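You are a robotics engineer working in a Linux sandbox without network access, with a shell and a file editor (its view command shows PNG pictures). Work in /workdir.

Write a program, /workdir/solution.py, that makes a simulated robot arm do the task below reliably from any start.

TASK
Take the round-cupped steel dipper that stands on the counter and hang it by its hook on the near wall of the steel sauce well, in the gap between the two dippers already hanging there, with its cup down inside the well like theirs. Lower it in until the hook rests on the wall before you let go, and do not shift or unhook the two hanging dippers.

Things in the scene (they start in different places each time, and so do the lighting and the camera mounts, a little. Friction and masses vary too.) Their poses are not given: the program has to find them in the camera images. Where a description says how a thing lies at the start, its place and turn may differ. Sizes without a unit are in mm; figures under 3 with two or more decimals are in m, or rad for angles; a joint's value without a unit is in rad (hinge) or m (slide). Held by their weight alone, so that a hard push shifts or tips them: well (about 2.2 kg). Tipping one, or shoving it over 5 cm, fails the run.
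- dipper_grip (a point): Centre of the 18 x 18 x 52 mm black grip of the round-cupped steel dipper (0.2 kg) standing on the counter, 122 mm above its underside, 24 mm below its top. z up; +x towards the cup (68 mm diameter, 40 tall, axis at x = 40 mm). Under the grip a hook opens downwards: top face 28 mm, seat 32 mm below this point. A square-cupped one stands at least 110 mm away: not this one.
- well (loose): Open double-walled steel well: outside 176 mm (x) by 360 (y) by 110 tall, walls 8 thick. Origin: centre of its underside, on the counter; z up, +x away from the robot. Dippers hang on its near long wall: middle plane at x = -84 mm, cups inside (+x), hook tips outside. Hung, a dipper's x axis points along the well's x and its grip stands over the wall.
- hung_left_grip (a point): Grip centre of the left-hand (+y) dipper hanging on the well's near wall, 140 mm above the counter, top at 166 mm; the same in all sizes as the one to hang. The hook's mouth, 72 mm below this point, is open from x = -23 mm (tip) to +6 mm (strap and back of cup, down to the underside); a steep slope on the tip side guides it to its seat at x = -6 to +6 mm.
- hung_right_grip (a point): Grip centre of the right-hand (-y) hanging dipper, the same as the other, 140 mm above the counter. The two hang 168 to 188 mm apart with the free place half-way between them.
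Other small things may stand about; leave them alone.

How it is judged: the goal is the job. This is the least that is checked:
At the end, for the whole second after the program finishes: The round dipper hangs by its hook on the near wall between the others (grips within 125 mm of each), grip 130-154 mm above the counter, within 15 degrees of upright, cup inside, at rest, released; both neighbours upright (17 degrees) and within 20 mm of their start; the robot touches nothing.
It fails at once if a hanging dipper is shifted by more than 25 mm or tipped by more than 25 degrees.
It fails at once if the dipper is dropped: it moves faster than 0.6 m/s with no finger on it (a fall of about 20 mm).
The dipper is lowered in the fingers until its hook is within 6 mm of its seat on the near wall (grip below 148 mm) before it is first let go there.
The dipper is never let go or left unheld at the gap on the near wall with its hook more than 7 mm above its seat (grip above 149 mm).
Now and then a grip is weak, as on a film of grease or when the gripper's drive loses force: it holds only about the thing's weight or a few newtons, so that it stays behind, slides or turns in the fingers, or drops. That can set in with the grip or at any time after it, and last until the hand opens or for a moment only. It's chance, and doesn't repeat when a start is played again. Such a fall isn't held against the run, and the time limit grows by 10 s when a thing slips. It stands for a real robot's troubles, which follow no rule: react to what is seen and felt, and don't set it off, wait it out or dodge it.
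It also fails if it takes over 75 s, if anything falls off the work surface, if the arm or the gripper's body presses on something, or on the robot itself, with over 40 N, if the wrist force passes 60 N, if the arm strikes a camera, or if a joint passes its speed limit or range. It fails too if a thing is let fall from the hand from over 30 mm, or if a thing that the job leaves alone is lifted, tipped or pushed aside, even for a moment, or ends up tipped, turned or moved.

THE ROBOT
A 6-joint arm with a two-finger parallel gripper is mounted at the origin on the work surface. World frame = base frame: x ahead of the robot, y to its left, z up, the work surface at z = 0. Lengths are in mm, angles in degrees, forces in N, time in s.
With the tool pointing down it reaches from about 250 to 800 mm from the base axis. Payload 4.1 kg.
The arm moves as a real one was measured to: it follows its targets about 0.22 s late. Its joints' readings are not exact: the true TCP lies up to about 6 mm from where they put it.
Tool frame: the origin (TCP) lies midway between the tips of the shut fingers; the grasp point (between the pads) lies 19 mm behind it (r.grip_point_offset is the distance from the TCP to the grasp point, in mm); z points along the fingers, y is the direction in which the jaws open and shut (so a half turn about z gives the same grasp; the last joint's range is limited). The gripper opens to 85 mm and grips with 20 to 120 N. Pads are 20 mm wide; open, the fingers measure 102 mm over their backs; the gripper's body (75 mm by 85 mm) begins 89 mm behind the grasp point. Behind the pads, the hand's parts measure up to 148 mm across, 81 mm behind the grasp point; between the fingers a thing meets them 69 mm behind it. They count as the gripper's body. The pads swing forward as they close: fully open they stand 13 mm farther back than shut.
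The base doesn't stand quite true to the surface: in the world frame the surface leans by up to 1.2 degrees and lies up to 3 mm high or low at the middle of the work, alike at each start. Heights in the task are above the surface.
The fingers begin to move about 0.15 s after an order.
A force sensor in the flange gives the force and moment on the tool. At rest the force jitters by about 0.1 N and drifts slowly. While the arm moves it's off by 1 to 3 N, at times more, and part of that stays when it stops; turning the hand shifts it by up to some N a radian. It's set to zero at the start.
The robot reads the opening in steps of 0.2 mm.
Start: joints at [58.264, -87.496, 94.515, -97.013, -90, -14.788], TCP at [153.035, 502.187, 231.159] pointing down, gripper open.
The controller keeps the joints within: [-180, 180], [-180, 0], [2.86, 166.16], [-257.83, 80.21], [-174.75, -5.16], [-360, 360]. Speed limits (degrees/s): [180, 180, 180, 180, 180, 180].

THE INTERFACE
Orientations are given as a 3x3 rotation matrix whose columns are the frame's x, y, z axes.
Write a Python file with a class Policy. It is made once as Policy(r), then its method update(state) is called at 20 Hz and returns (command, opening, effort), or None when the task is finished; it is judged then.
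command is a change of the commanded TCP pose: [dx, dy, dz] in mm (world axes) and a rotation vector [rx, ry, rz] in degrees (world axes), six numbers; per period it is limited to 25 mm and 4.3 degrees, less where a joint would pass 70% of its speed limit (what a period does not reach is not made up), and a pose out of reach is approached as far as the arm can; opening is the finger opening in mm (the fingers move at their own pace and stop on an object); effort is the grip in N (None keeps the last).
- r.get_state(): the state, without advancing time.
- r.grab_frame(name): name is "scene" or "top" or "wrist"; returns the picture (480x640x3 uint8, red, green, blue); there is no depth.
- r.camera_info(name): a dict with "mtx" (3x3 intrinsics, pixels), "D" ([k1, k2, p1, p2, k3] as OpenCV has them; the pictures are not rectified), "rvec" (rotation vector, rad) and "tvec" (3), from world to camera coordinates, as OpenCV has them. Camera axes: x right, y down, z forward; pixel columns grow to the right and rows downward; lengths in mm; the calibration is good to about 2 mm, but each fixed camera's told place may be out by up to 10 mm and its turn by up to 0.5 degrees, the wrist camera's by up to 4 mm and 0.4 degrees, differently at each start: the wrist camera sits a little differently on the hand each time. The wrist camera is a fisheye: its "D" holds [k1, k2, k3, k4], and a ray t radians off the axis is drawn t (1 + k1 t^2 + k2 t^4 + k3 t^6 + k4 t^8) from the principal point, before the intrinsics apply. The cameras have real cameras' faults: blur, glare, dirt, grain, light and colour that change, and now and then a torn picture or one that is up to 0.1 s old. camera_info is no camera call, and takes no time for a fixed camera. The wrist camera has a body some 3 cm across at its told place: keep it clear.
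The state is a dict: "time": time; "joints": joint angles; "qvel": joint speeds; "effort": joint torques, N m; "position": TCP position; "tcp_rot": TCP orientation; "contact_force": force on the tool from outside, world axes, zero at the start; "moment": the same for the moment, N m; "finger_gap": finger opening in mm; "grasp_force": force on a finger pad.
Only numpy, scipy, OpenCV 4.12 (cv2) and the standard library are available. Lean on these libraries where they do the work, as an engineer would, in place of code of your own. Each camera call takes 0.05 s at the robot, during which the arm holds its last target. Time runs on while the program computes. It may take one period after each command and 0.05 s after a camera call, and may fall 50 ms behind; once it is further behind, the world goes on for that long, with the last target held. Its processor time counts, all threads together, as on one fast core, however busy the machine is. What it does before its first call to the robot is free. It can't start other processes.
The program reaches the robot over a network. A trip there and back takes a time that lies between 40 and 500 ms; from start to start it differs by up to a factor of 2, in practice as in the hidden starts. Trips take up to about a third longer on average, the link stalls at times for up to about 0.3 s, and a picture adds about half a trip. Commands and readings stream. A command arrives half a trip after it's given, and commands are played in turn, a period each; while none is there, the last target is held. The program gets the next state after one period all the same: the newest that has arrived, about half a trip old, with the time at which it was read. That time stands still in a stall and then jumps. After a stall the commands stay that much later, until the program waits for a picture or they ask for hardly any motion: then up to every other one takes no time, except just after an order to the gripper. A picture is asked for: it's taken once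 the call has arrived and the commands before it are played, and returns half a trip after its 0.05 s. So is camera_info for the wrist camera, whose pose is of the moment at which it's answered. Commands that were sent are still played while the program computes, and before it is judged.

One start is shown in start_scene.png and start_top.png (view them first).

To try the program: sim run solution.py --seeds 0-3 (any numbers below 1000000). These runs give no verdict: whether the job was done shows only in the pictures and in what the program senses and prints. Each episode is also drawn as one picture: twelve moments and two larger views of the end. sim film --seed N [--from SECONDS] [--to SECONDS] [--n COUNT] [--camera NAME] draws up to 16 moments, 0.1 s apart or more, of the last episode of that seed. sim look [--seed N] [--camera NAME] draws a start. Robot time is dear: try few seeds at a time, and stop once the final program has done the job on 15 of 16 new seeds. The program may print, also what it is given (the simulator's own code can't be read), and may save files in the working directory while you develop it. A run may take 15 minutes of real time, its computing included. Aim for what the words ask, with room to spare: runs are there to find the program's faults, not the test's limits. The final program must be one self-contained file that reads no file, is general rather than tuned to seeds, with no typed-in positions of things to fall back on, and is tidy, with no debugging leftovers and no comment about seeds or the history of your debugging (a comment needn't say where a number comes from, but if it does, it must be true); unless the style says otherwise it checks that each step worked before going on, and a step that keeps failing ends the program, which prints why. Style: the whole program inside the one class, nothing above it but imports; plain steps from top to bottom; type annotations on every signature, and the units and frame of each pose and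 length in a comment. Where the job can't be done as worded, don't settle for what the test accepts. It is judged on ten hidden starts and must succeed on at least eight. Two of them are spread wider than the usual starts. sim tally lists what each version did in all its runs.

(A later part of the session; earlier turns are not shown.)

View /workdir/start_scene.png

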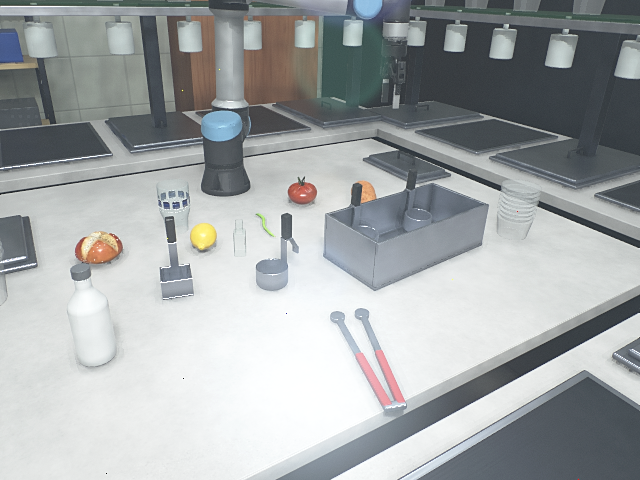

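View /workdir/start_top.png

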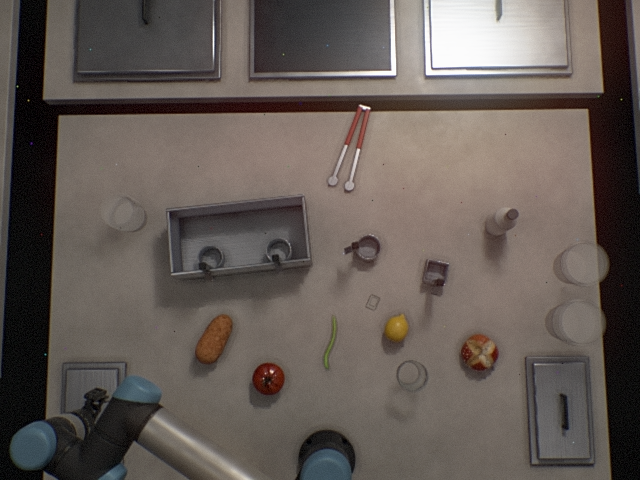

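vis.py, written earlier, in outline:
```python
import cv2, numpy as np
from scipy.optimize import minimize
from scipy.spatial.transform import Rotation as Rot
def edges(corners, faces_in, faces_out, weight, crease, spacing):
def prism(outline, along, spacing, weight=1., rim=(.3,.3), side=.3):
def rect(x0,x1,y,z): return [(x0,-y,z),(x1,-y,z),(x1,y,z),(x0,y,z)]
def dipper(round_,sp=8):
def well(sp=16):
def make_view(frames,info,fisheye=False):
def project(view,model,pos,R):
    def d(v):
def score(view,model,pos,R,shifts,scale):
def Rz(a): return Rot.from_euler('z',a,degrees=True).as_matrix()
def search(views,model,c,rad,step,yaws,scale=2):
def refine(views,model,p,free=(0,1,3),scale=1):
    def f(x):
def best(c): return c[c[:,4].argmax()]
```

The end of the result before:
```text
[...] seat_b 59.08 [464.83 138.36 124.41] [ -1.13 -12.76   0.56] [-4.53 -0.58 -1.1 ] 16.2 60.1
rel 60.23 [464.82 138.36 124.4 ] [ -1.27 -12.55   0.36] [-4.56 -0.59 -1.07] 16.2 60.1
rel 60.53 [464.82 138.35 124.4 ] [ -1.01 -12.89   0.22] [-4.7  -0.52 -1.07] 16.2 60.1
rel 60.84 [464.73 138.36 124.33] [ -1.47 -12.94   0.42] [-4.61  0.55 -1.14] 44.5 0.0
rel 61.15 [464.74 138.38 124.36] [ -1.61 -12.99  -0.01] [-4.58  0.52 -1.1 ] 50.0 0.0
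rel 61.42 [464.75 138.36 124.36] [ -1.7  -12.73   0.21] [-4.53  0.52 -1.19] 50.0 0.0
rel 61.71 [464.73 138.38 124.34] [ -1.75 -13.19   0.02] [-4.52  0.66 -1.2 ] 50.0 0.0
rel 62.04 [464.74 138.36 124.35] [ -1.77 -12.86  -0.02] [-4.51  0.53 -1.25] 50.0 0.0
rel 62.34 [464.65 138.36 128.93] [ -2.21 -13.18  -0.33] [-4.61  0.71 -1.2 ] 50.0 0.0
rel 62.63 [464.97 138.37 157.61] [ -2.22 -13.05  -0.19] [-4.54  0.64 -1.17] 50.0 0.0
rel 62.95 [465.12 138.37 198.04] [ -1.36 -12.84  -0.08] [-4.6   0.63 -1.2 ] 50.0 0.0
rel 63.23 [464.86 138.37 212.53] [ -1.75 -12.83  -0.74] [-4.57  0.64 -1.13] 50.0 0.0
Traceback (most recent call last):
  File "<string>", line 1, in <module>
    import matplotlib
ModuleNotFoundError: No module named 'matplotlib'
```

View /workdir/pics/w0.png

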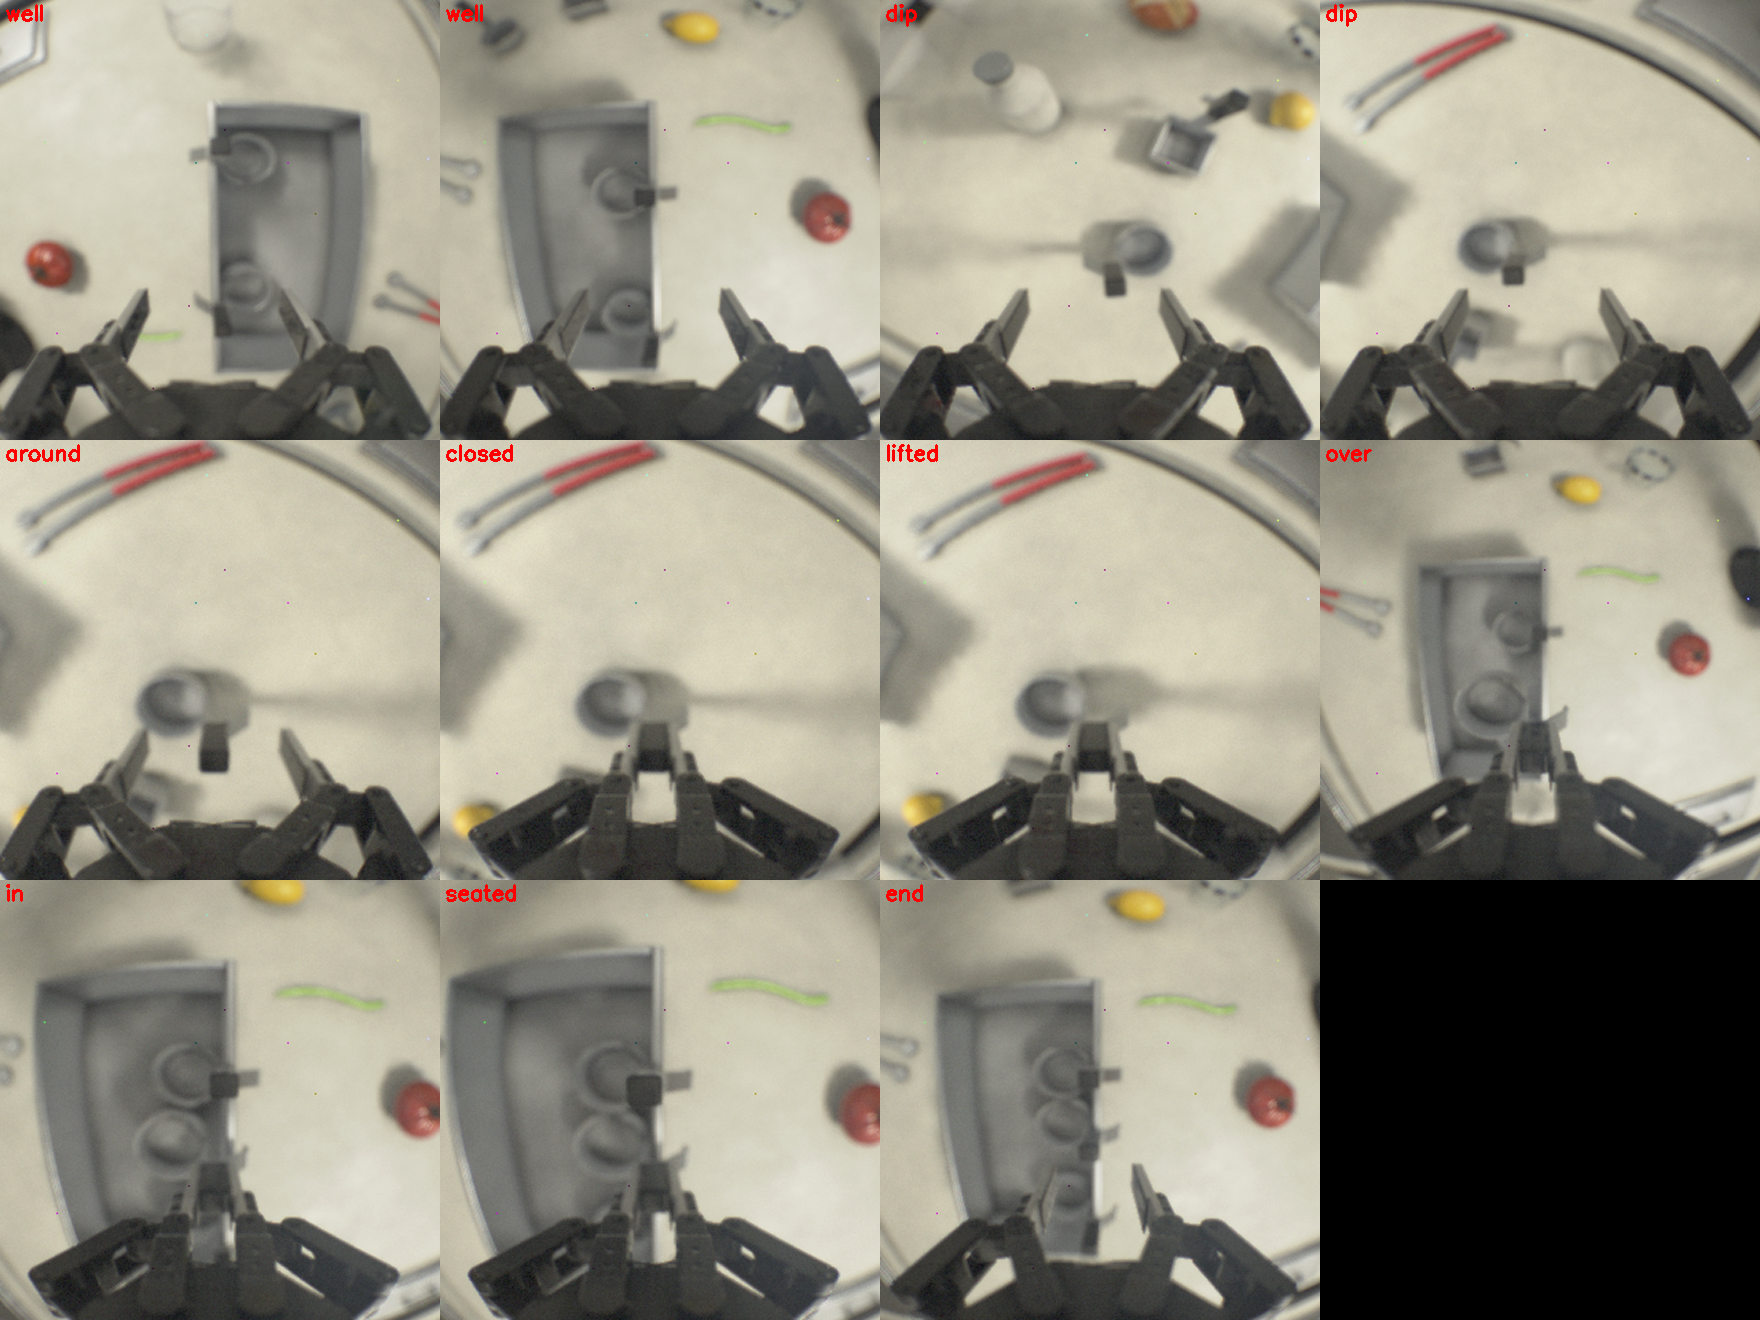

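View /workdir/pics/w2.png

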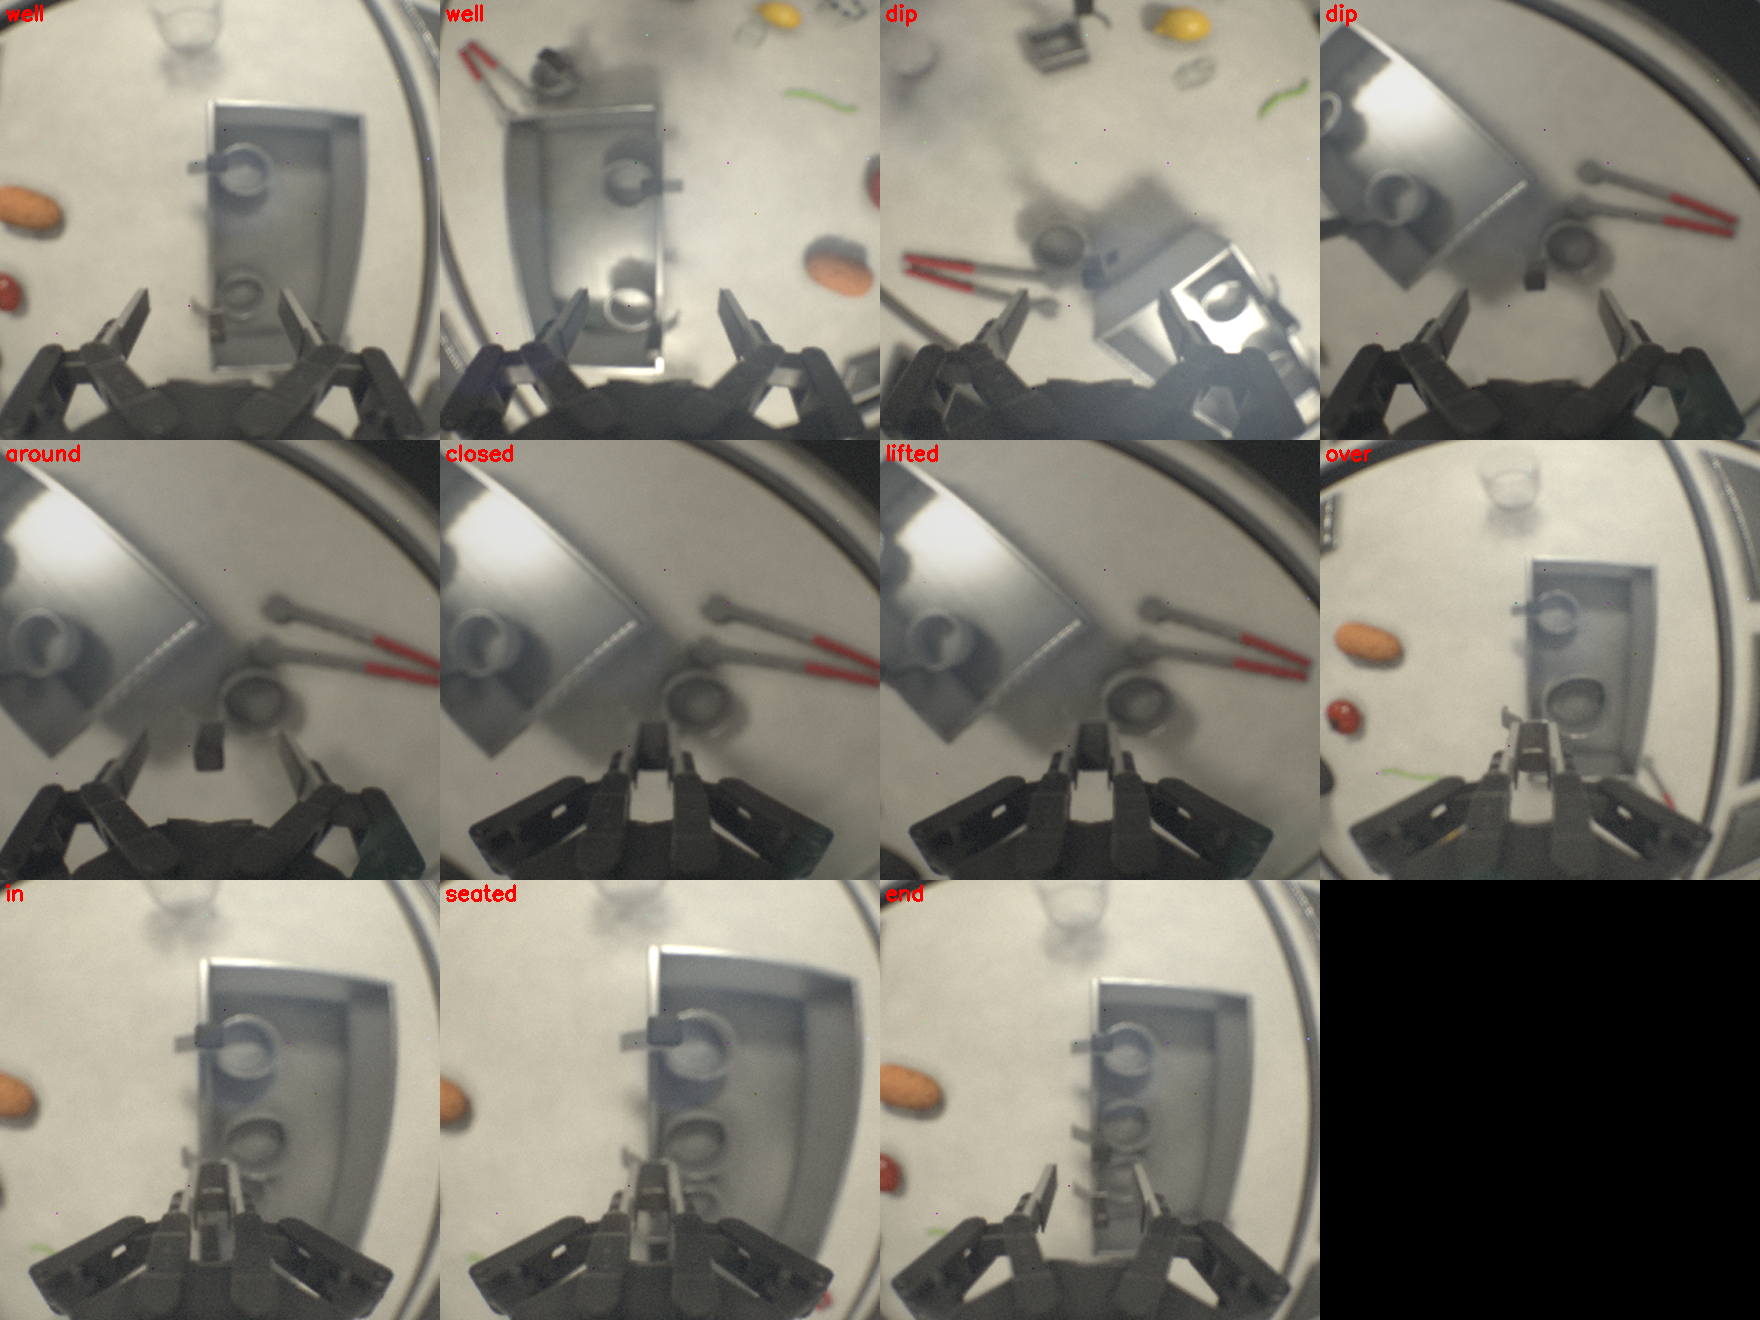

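```bash
cd /workdir; cat > t2.py <<'E'
from vis import *
import pickle
np.set_printoptions(precision=2,suppress=True,linewidth=150)
def fingers(g=42.7,w=11,t=7,z=-13,L=30):
    return np.vstack([prism([(-w,s*g,z),(w,s*g,z),(w,s*(g+t),z),(-w,s*(g+t),z)],(0,0,-L),3,1,(0,0),0) for s in (1,-1)])
out=[]
for i in range(3):
    log,shots=pickle.load(open(f'data/e{i}.pkl','rb'))
    tag,n,f,info,st=shots[5]
    v=make_view(f,info,True)
    F=fingers(); F=F[F[:,2]>-42]
    out.append(draw(v,[(F,[*st['position'],0,0,st['tcp_rot']],(255,0,0))],7,(1400,420)) if 0 else None)
    im=v['img']; im=np.clip(im*200/np.percentile(im,95),0,255).astype('u1'); im=cv2.resize(im,None,fx=7,fy=7,interpolation=cv2.INTER_CUBIC)
    h,nn,sil=project(v,F,st['position'],st['tcp_rot'])
    for u in (h[:,:2]/h[:,2:]+.5)*7: cv2.circle(im,(int(u[0]),int(u[1])),2,(255,0,0),-1)
    out[-1]=im[315*7:385*7,260*7:460*7]
    T=st['tcp_rot']; print(T.T@(v['eye']-st['position']))
cv2.imwrite('pics/z.png',np.vstack(out)[...,::-1])
E
python3 t2.py
```

View /workdir/pics/z.png

```text
[  80.82    3.75 -188.26]
[  80.82    3.75 -188.27]
[  80.82    3.76 -188.28]
```

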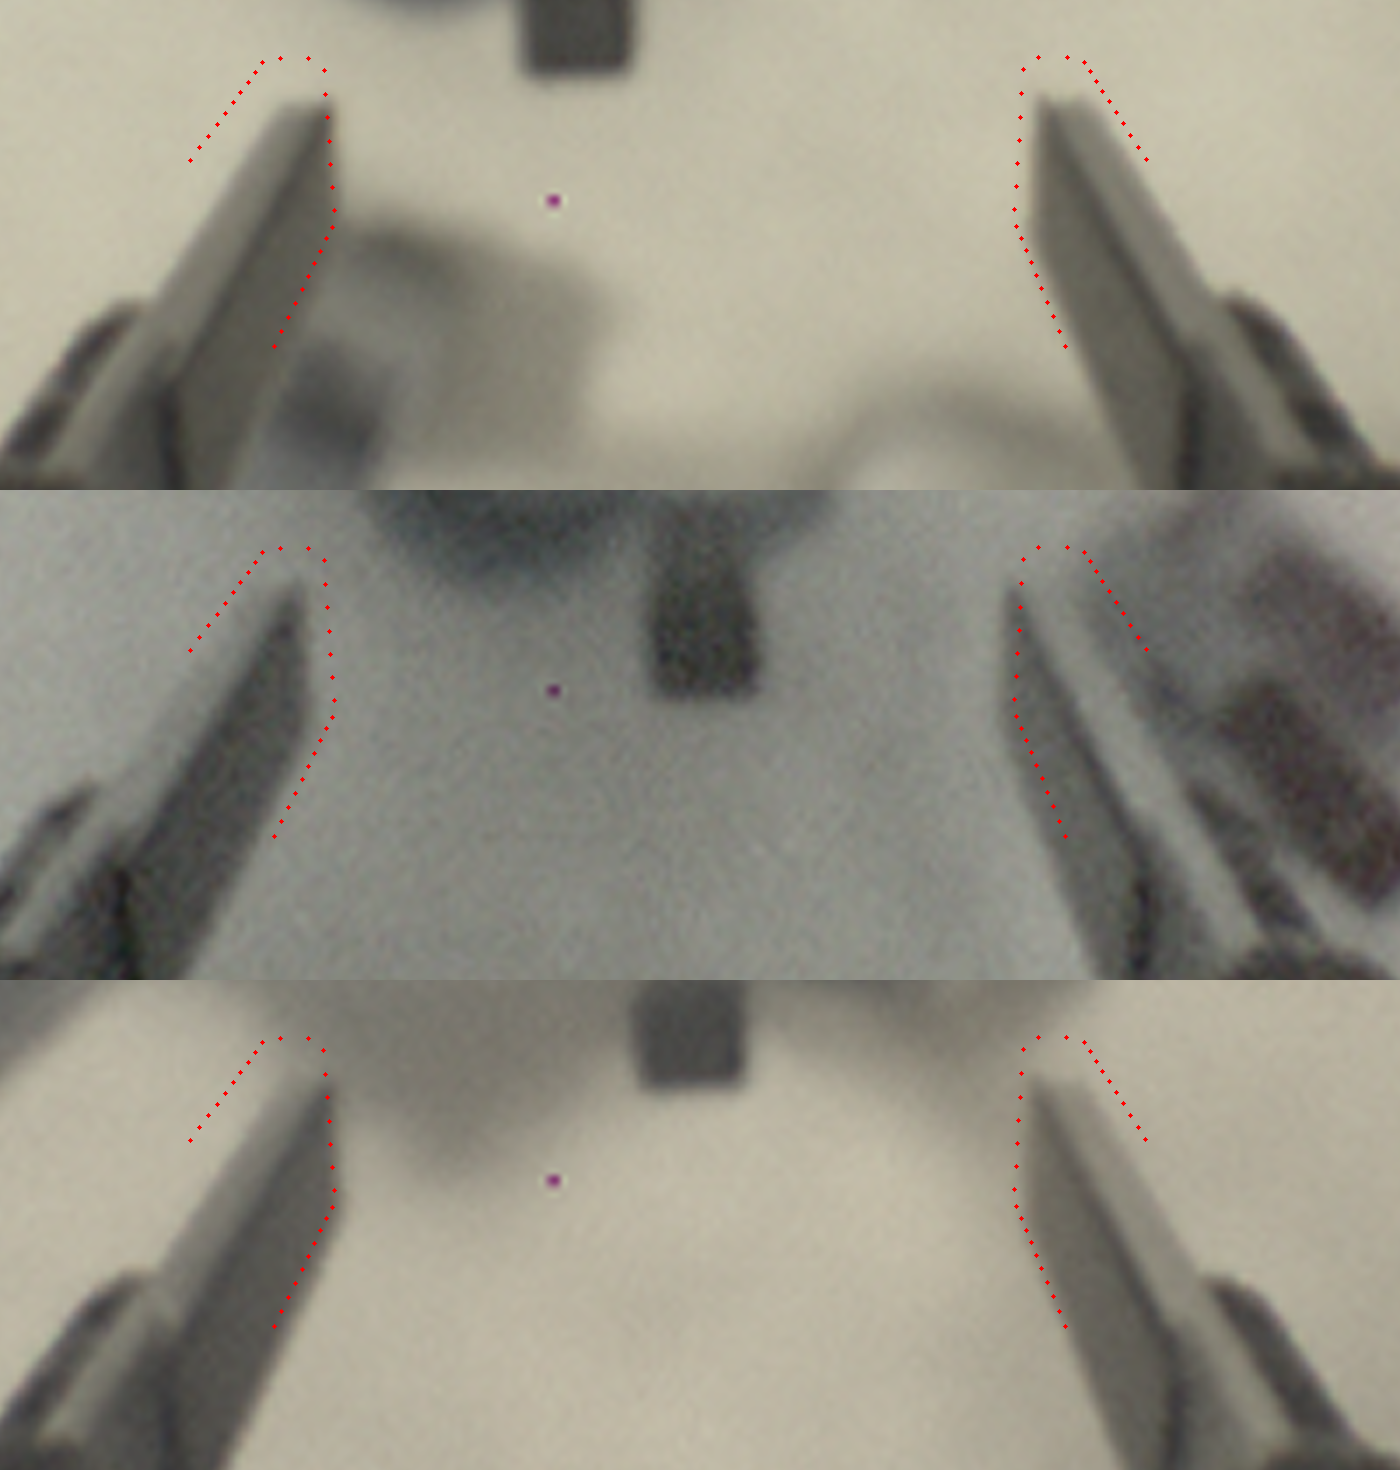

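```bash
cd /workdir; cat > t3.py <<'E'
from vis import *
import pickle
np.set_printoptions(precision=2,suppress=True,linewidth=150)
def fingers(g=43,w=10,t=.5,z=-13,L=34):
    F=np.vstack([prism([(-w,s*g,z),(w,s*g,z),(w,s*(g+t),z),(-w,s*(g+t),z)],(0,0,-L),3,1,(0,0),0) for s in (1,-1)]); return F[F[:,2]>z-L+.1]
o=np.arange(-10,10.1,.5); sh=np.array([(x,y,z) for x in o for y in o for z in (-4,-2,0,2,4)])
def cal(v,st,F):
    T=st['tcp_rot']; S=score(v,F,st['position'],T,sh@T.T,1); k=S.argmax(); k0=np.where(sh[:,2]==0,S,0).argmax(); return np.r_[sh[k],S[k],sh[k0]]
F=fingers()
A=[]
for i in range(12):
    d=pickle.load(open(f'data/f{i}.pkl','rb')); v=make_view(d['wrist'],d['wrist_info'],True)
    A.append(cal(v,d['state'],F)); print(i,A[-1])
print(np.mean(A,0))
W=well();RD=dipper(1)
for i in range(3):
    log,shots=pickle.load(open(f'data/e{i}.pkl','rb'))
    print('seed',i)
    for tag,n,f,info,st in shots[2:7]:
        v=make_view(f,info,True); c=cal(v,st,F); T=st['tcp_rot']
        v['eye']-=T@c[4:7]
        p=st['position']; yaw=np.degrees(np.arctan2(T[1,0],T[0,0]))
        if tag=='well':
            wy=(yaw)%180-90
            r=refine([v],W,best(search([v],W,p*[1,1,0]+Rz(wy)@[84,0,0],30,3,wy+np.arange(-3,3.1,1))),(0,1,2,3))
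        else:
            r=refine([v],RD,best(search([v],RD,np.r_[p[:2],122],30,2,[120,195,309][i]+np.arange(-1,2,1),1)),(0,1))
        print(tag,c,r)
E
python3 t3.py
```

```text
0 [-2.5   1.5  -4.    0.52 -2.5   1.5   0.  ]
1 [-2.   -2.   -4.    0.42 -2.   -2.5   0.  ]
2 [-3.5   1.   -2.    0.51 -3.5   1.    0.  ]
3 [-0.5   0.5  -4.    0.55 -0.5   0.5   0.  ]
4 [1.   0.5  0.   0.49 1.   0.5  0.  ]
5 [2.5  1.5  0.   0.49 2.5  1.5  0.  ]
6 [-0.5   1.5  -4.    0.48 -0.5   1.5   0.  ]
7 [-1.   -0.5  -4.    0.52 -1.   -0.5   0.  ]
8 [-1.5 -1.  -4.   0.5 -1.5 -1.   0. ]
9 [-0.5   2.   -4.    0.47 -0.5   2.    0.  ]
10 [-3.   -2.   -2.    0.54 -3.   -2.    0.  ]
11 [-3.5  1.5 -2.   0.5 -3.5  2.   0. ]
[-1.25  0.38 -2.83  0.5  -1.25  0.38  0.  ]
seed 0
well [-3.    1.5  -4.    0.51 -3.5   1.5   0.  ] [546.51 122.17   0.9  -10.33   0.25]
well [-2.   1.  -4.   0.4 -2.   1.   0. ] [555.63 124.2   -2.6  -10.47   0.27]
dip [-3.    1.5  -4.    0.51 -3.    1.5   0.  ] [ 644.62 -313.89  122.    121.      0.28]
dip [-2.5   1.5  -2.    0.43 -2.5   1.5   0.  ] [ 638.41 -315.52  122.    119.      0.27]
around [-2.5   1.5  -4.    0.44 -2.5   1.5   0.  ] [ 637.24 -317.24  122.    119.      0.3 ]
seed 1
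well [-2.5  -2.   -4.    0.36 -2.5  -2.5   0.  ] [638.6  260.15  -5.79  10.61   0.26]
well [-1.5  -3.   -4.    0.35 -1.5  -3.    0.  ] [635.88 263.34  -2.74  10.71   0.24]
dip [-2.   -2.5  -4.    0.42 -2.   -2.5   0.  ] [ 500.19 -229.11  122.    196.      0.26]
dip [-2.5  -2.5  -4.    0.44 -2.5  -2.5   0.  ] [ 501.49 -235.52  122.    194.      0.24]
around [-2.5  -2.5  -4.    0.37 -3.   -2.5   0.  ] [ 502.18 -236.46  122.    196.      0.24]
seed 2
well [-4.5   1.   -2.    0.51 -4.5   1.    0.  ] [678.89 176.9   -2.69  -8.87   0.26]
well [-3.5   1.    0.    0.37 -3.5   1.    0.  ] [677.79 175.64  -5.32  -9.12   0.23]
dip [-4.    1.   -4.    0.42 -4.    1.    0.  ] [678.17 -59.18 122.   308.     0.12]
dip [-4.    1.   -2.    0.46 -4.    1.    0.  ] [666.12 -67.56 122.   308.     0.18]
around [-3.5   1.   -4.    0.34 -3.5   1.    0.  ] [664.52 -68.55 122.   309.     0.21]
```

```bash
cd /workdir; cat > t4.py <<'E'
from vis import *
import pickle
exec(open('t3.py').read().split('A=[]')[0])
W=well(); out=[]
for i in range(3):
    log,shots=pickle.load(open(f'data/e{i}.pkl','rb'))
    row=[]
    for tag,n,f,info,st in shots[2:4]:
        v=make_view(f,info,True); c=cal(v,st,F); T=st['tcp_rot']
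        v['eye']-=T@c[4:7]
        p=st['position']; yaw=np.degrees(np.arctan2(T[1,0],T[0,0])); wy=(yaw)%180-90
        r=refine([v],W,best(search([v],W,p*[1,1,0]+Rz(wy)@[84,0,0],30,3,wy+np.arange(-3,3.1,1))),(0,1,2,3))
        row.append(draw(v,[(W,r,(255,0,0))],3,(560,760)))
    out.append(np.vstack(row))
cv2.imwrite('pics/z.png',np.hstack(out)[...,::-1])
E
python3 t4.py
```

View /workdir/pics/z.png

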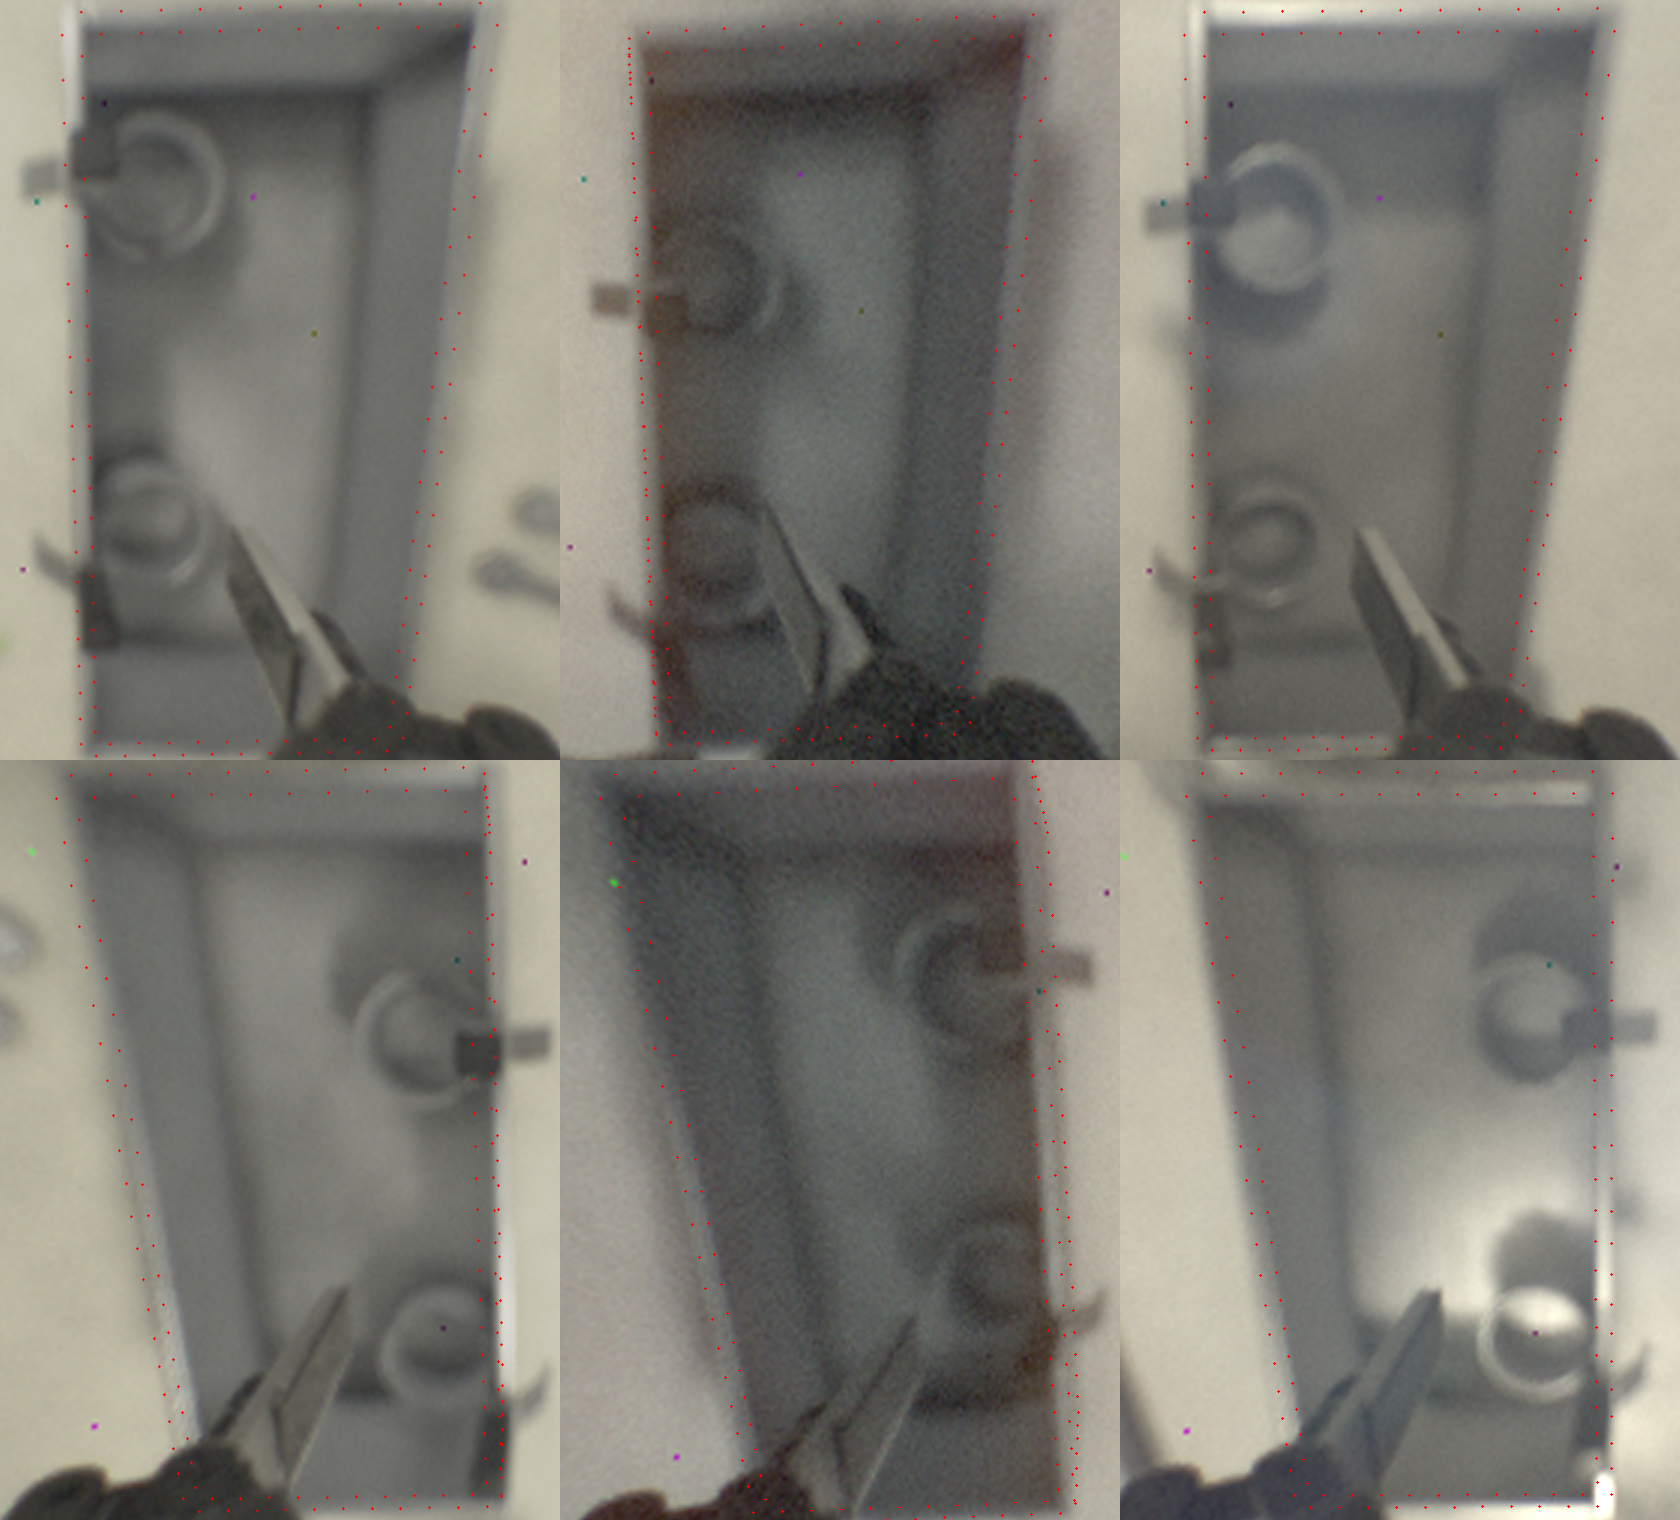

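```bash
cd /workdir; cat >> vis.py <<'E'
def patch(outline,sp,weight=1.):
    a=np.array(outline,float); b=np.roll(a,-1,0)
    up=np.cross(b[0]-a[0],b[1]-a[1]); up/=np.linalg.norm(up)
    out=np.cross(b-a,up); out/=np.linalg.norm(out,axis=1,keepdims=True)
    return np.array(edges(zip(a,b),[up]*len(a),.01*out-up,weight,0,sp))
def well(sp=12):
    return np.vstack([prism(rect(-88,88,180,0),(0,0,110),sp,.5,(0,.3),.2),patch(rect(-80,80,172,110),sp)])
def cupm(round_,s=62,sp=5,wall=3):
    t=np.arange(24)*np.pi/12
    o=lambda i,z: np.c_[40+(34-i)*np.cos(t),(34-i)*np.sin(t),np.full(24,z)] if round_ else rect(6+i,6+s-i,s/2-i,z)
    return np.vstack([prism(o(0,-122),(0,0,40),sp,1,(0,.3),0),patch(o(wall,-82),sp,.5)])
def dipper2(round_,s=62,sp=5,wall=3):
    d=dipper(1,sp); n=len(prism(np.c_[40+34*np.cos(np.arange(24)*np.pi/12),34*np.sin(np.arange(24)*np.pi/12),np.full(24,-122)],(0,0,40),sp))
    return np.vstack([cupm(round_,s,sp,wall),d[n:]])
E
cat > t5.py <<'E'
from vis import *
import pickle,time,sys
np.set_printoptions(precision=2,suppress=True,linewidth=170)
W=well()
RQ=[(638,-325,117,445,-313,-3),(491,-218,196,595,-221,337),(667,-65,310,452,-259,329),(519,-156,286,630,-253,-6),(519,-139,268,650,-190,6),(604,-350,88,485,-245,344),(573,-348,242,438,-238,0),(400,-334,133,604,-228,14),(536,-194,204,594,-257,17),(543,-270,326,416,-193,17),(541,-148,135,600,-247,17),(396,-140,278,601,-281,347)]
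V=[]
for i in range(12):
    d=pickle.load(open(f'data/f{i}.pkl','rb'))
    top,sc=[make_view(d[n][:1],d[n+'_info']) for n in('top','scene')]
    c=np.vstack([search([top],well(30),np.array([x,y,0.]),100,10,range(-42,43,4)) for x in (430,630) for y in (-200,0,200,400)])
    wt=refine([top],W,refine([top],W,best(c),scale=2))
    ws=refine([sc],W,refine([sc],W,best(search([sc],W,wt[:3],52,4,wt[3]+np.arange(-2,2.1,1))),(0,1,2,3),2),(0,1,2,3))
    print(i,wt,ws-wt)
    sc['eye']+=wt[:3]-ws[:3]; V.append((top,sc))
def loc(v,m,p):
    return refine([v],m,best(search([v],m,np.r_[p[:2],122.],12,2,p[2]+np.arange(-12,13,4),1)))
for s in (56,58,60,62,64,68):
    print(s,[np.mean([loc(V[i][k],dipper2(0,s),RQ[i][3:])[4] for i in range(12)]) for k in (0,1)])
for w in (2,3,4,5):
    print(w,[np.mean([loc(V[i][k],dipper2(1,wall=w),RQ[i][:3])[4] for i in range(12)]) for k in (0,1)])
R,S=dipper2(1),dipper2(0,60)
for i in range(12):
    r=[[ [loc(v,m,p) for v in V[i]] for m in (R,S)] for p in (RQ[i][:3],RQ[i][3:])]; r=np.array(r)
    print(i,'round obj: R-S',r[0,0,:,4]-r[0,1,:,4],'sq obj: S-R',r[1,1,:,4]-r[1,0,:,4], r[0,0,0],r[0,0,1])
E
OMP_NUM_THREADS=1 python3 t5.py
```

```text
0 [547.53 122.59   0.   -11.31   0.35] [-5.32  3.08  8.1  -0.59  0.18]
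1 [625.71 272.1    0.    10.18   0.4 ] [10.05 -8.99 -9.31  0.19  0.16]
2 [684.16 181.34   0.    -9.64   0.43] [-14.43   2.66  -2.65   0.03   0.12]
3 [646.99 119.2    0.     1.82   0.41] [ -5.87  12.09 -11.27   0.12   0.1 ]
4 [648.51 179.43   0.   -10.08   0.41] [-0.44  0.28  4.29 -0.37  0.07]
5 [612.38 227.67   0.    -5.1    0.42] [-9.58  6.32 -6.87  0.17  0.13]
6 [520.86  78.45   0.    -2.59   0.39] [-0.52  0.19  3.16 -0.13  0.13]
7 [614.35 249.66   0.    -5.87   0.44] [-4.45 10.48 -0.35 -0.47  0.09]
8 [645.56 126.33   0.     6.54   0.42] [  0.26  12.51 -17.61  -1.23  -0.02]
9 [564.56 124.07   0.     6.19   0.45] [-21.65   2.66  -2.31   0.1    0.12]
10 [687.12 110.92   0.    -8.13   0.47] [ 6.32  5.3  -2.76 -0.68  0.13]
11 [548.99 217.7    0.   -10.72   0.36] [ 4.89 -7.41 -5.33 -0.75  0.06]
56 [np.float64(0.4183596024910609), np.float64(0.4821845168868701)]
58 [np.float64(0.4207100172837575), np.float64(0.5083468854427338)]
60 [np.float64(0.41538895666599274), np.float64(0.5216422801216444)]
62 [np.float64(0.4048503985007604), np.float64(0.5204712202151617)]
64 [np.float64(0.3896552125612895), np.float64(0.5057589411735535)]
68 [np.float64(0.35701046884059906), np.float64(0.45642078667879105)]
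2 [np.float64(0.4215283617377281), np.float64(0.5166264250874519)]
3 [np.float64(0.4224966342250506), np.float64(0.516019880771637)]
4 [np.float64(0.4204670911033948), np.float64(0.5132419293125471)]
5 [np.float64(0.415462963283062), np.float64(0.50861756503582)]
0 round obj: R-S [0.08 0.09] sq obj: S-R [0.02 0.01] [ 641.58 -317.61  122.    122.48    0.47] [ 637.69 -318.56  122.    117.95    0.46]
1 round obj: R-S [0.08 0.07] sq obj: S-R [0.04 0.08] [ 493.34 -218.48  122.    197.19    0.41] [ 478.1  -219.66  122.    203.95    0.48]
2 round obj: R-S [0.02 0.08] sq obj: S-R [0.03 0.05] [673.83 -65.18 122.   317.8    0.34] [667.92 -62.85 122.   314.25   0.46]
3 round obj: R-S [0.07 0.09] sq obj: S-R [0.06 0.06] [ 521.55 -159.13  122.    287.08    0.42] [ 508.64 -154.28  122.    291.24    0.53]
4 round obj: R-S [0.05 0.09] sq obj: S-R [0.05 0.08] [ 525.7  -134.22  122.    279.25    0.39] [ 514.78 -133.04  122.    279.37    0.56]
5 round obj: R-S [0.1  0.09] sq obj: S-R [0.03 0.04] [ 600.19 -354.79  122.     85.49    0.5 ] [ 590.77 -360.18  122.     76.84    0.61]
6 round obj: R-S [0.03 0.08] sq obj: S-R [0.02 0.03] [ 574.91 -347.02  122.    242.4     0.42] [ 568.04 -344.92  122.    247.74    0.56]
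7 round obj: R-S [0.06 0.06] sq obj: S-R [0.07 0.1 ] [ 401.89 -333.35  122.    128.07    0.48] [ 376.68 -328.61  122.    127.65    0.53]
8 round obj: R-S [0.09 0.07] sq obj: S-R [0.06 0.06] [ 537.63 -194.6   122.    203.24    0.42] [ 520.88 -192.65  122.    208.68    0.46]
9 round obj: R-S [0.03 0.12] sq obj: S-R [0.04 0.04] [ 535.27 -272.48  122.    324.88    0.42] [ 532.61 -275.22  122.    324.74    0.51]
10 round obj: R-S [0.03 0.05] sq obj: S-R [0.06 0.09] [ 541.18 -147.53  122.    134.43    0.41] [ 528.74 -142.54  122.    136.63    0.48]
11 round obj: R-S [0.07 0.08] sq obj: S-R [0.02 0.02] [ 396.89 -139.26  122.    280.37    0.4 ] [ 381.2  -136.38  122.    279.52    0.54]
```

```bash
cd /workdir; cat > t6.py <<'E'
from vis import *
import pickle
exec(open('t3.py').read().split('A=[]')[0])
W=well(); RD=dipper2(1,sp=4); G=RD[:,2]>-29; RD[G,12]*=2
H=RD[RD[:,2]>-73]
rows=[]
for i in range(3):
    log,shots=pickle.load(open(f'data/e{i}.pkl','rb'))
    V=[];c=None
    c=cal(make_view(shots[4][2],shots[4][3],True),shots[4][4],F)[4:7]
    S=[s for s in shots if s[1]=='wrist']
    for tag,n,f,info,st in S:
        v=make_view(f,info,True); v['eye']-=st['tcp_rot']@c; v['st']=st; V.append(v)
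    print('seed',i)
    for v in V[:2]:
        T=v['st']['tcp_rot'];p=v['st']['position']; yaw=np.degrees(np.arctan2(T[1,0],T[0,0])); wy=(yaw)%180-90
        w=refine([v],W,best(search([v],W,p*[1,1,0]+Rz(wy)@[84,0,0],30,3,wy+np.arange(-3,3.1,1))),(0,1,2,3))
        o=[]
        for sg in (1,-1):
            sh=np.array([(x,y*sg,140) for x in range(-92,-72) for y in range(55,125)])
            s=score(v,H,w[:3]+Rz(w[3])@[-84,90*sg,140],Rz(w[3]),(sh-[-84,90*sg,140])@Rz(w[3]).T,1); o+=[*sh[s.argmax()][:2],s.max()]
        print('well',w,np.array(o))
    p=np.r_[V[4]['st']['position'][:2],122,[120,195,311][i]]
    for vs in ((2,3),(2,4),(2,3,4),(3,4)):
        print(vs,refine([V[k] for k in vs],RD,refine([V[k] for k in vs],RD,p,(0,1,2),2),(0,1,2,3)))
    d=refine([V[k] for k in (2,3,4)],RD,refine([V[k] for k in (2,3,4)],RD,p,(0,1,2),2),(0,1,2,3))
    T=V[4]['st']['tcp_rot']; sg=np.sign(T[:,1]@Rz(d[3])[:,0]); row=[draw(V[4],[(RD,d,(255,0,0))],3,(330,330))]
    for k in (5,6,7,8,9):
        st=V[k]['st'];T=st['tcp_rot']; yaw=np.degrees(np.arctan2(*(sg*T[1::-1,1])))
        sh=np.array([(0,y,z) for y in np.arange(-6,6.1,1) for z in range(-40,12)]); pos=st['position']+[0,0,d[2]-108]
        s=score(V[k],RD,pos,Rz(yaw),sh@Rz(yaw).T,1); b=sh[s.argmax()]; print(S[k][0],b,s.max(),s.reshape(13,-1).max(0)[::5])
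        row.append(draw(V[k],[(RD,np.r_[pos+Rz(yaw)@b,yaw],(255,0,0))],3,(330,330)))
    rows.append(np.hstack(row))
cv2.imwrite('pics/z.png',np.vstack(rows)[...,::-1])
E
python3 t6.py
```

View /workdir/pics/z.png

```text
seed 0
well [545.75 123.59   1.68 -10.24   0.26] [-75.   118.     0.29 -78.   -74.     0.32]
well [546.99 123.82   2.26 -10.07   0.27] [-75.   120.     0.35 -77.   -68.     0.37]
(2, 3) [ 642.38 -315.    127.04  121.3     0.28]
(2, 4) [ 641.97 -315.08  127.24  121.03    0.3 ]
(2, 3, 4) [ 641.56 -315.26  127.01  120.55    0.29]
(3, 4) [ 634.2  -317.97  113.99  115.39    0.32]
closed [  0.   6. -11.] 0.31628695 [0.19 0.2  0.21 0.22 0.24 0.28 0.32 0.31 0.3  0.28 0.25]
lifted [ 0.  6. -8.] 0.3299393 [0.18 0.19 0.2  0.21 0.23 0.28 0.33 0.33 0.31 0.28 0.26]
over [ 0.  6. -8.] 0.25068045 [0.16 0.17 0.18 0.18 0.19 0.21 0.25 0.24 0.22 0.22 0.21]
in [  0.   6. -10.] 0.20622015 [0.15 0.17 0.18 0.19 0.19 0.18 0.21 0.19 0.19 0.18 0.18]
seated [  0.   6. -10.] 0.21026008 [0.16 0.17 0.18 0.18 0.18 0.19 0.21 0.2  0.19 0.18 0.17]
seed 1
well [636.34 259.18   0.51  11.29   0.26] [ -75.     65.      0.23  -77.   -116.      0.28]
well [634.82 264.25  -0.61  11.07   0.27] [ -75.     73.      0.22  -73.   -106.      0.18]
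(2, 3) [ 501.28 -232.47  133.12  198.54    0.24]
(2, 4) [ 500.91 -231.57  131.31  201.43    0.23]
(2, 3, 4) [ 502.9  -236.92  124.78  197.36    0.23]
(3, 4) [ 504.59 -243.25  111.85  196.14    0.27]
closed [ 0.  6. -5.] 0.25980884 [0.13 0.14 0.15 0.17 0.19 0.19 0.21 0.26 0.25 0.24 0.24]
lifted [ 0.  6. -3.] 0.26675525 [0.13 0.14 0.15 0.17 0.18 0.19 0.22 0.26 0.26 0.25 0.24]
over [ 0.  6. -5.] 0.22180259 [0.15 0.16 0.17 0.17 0.18 0.18 0.19 0.22 0.21 0.2  0.2 ]
in [ 0.  6. -6.] 0.17656356 [0.12 0.13 0.14 0.15 0.16 0.17 0.17 0.17 0.17 0.16 0.16]
seated [ 0.  6. -6.] 0.19968808 [0.14 0.16 0.17 0.17 0.17 0.18 0.18 0.2  0.19 0.18 0.17]
seed 2
well [677.81 174.91   0.36  -9.03   0.26] [-77.   100.     0.24 -78.   -91.     0.27]
well [678.48 182.98  -4.68  -9.34   0.24] [-78.   102.     0.29 -77.   -81.     0.24]
(2, 3) [662.64 -70.57 118.29 311.06   0.16]
(2, 4) [661.3  -71.27 120.18 312.6    0.18]
(2, 3, 4) [661.34 -71.24 118.96 312.7    0.19]
(3, 4) [658.08 -73.83 111.58 314.55   0.25]
closed [ 0. -6.  0.] 0.23908044 [0.12 0.13 0.14 0.15 0.16 0.17 0.18 0.2  0.24 0.23 0.22]
lifted [ 0. -6.  1.] 0.26391298 [0.13 0.14 0.15 0.16 0.17 0.19 0.2  0.22 0.26 0.26 0.24]
over [ 0. -6.  3.] 0.23914242 [0.12 0.15 0.17 0.17 0.17 0.18 0.19 0.2  0.23 0.23 0.23]
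in [ 0. -6.  1.] 0.21925226 [0.12 0.15 0.16 0.16 0.17 0.17 0.19 0.19 0.22 0.21 0.21]
seated [ 0. -6.  1.] 0.21261491 [0.12 0.14 0.15 0.15 0.16 0.17 0.18 0.18 0.21 0.21 0.2 ]
```

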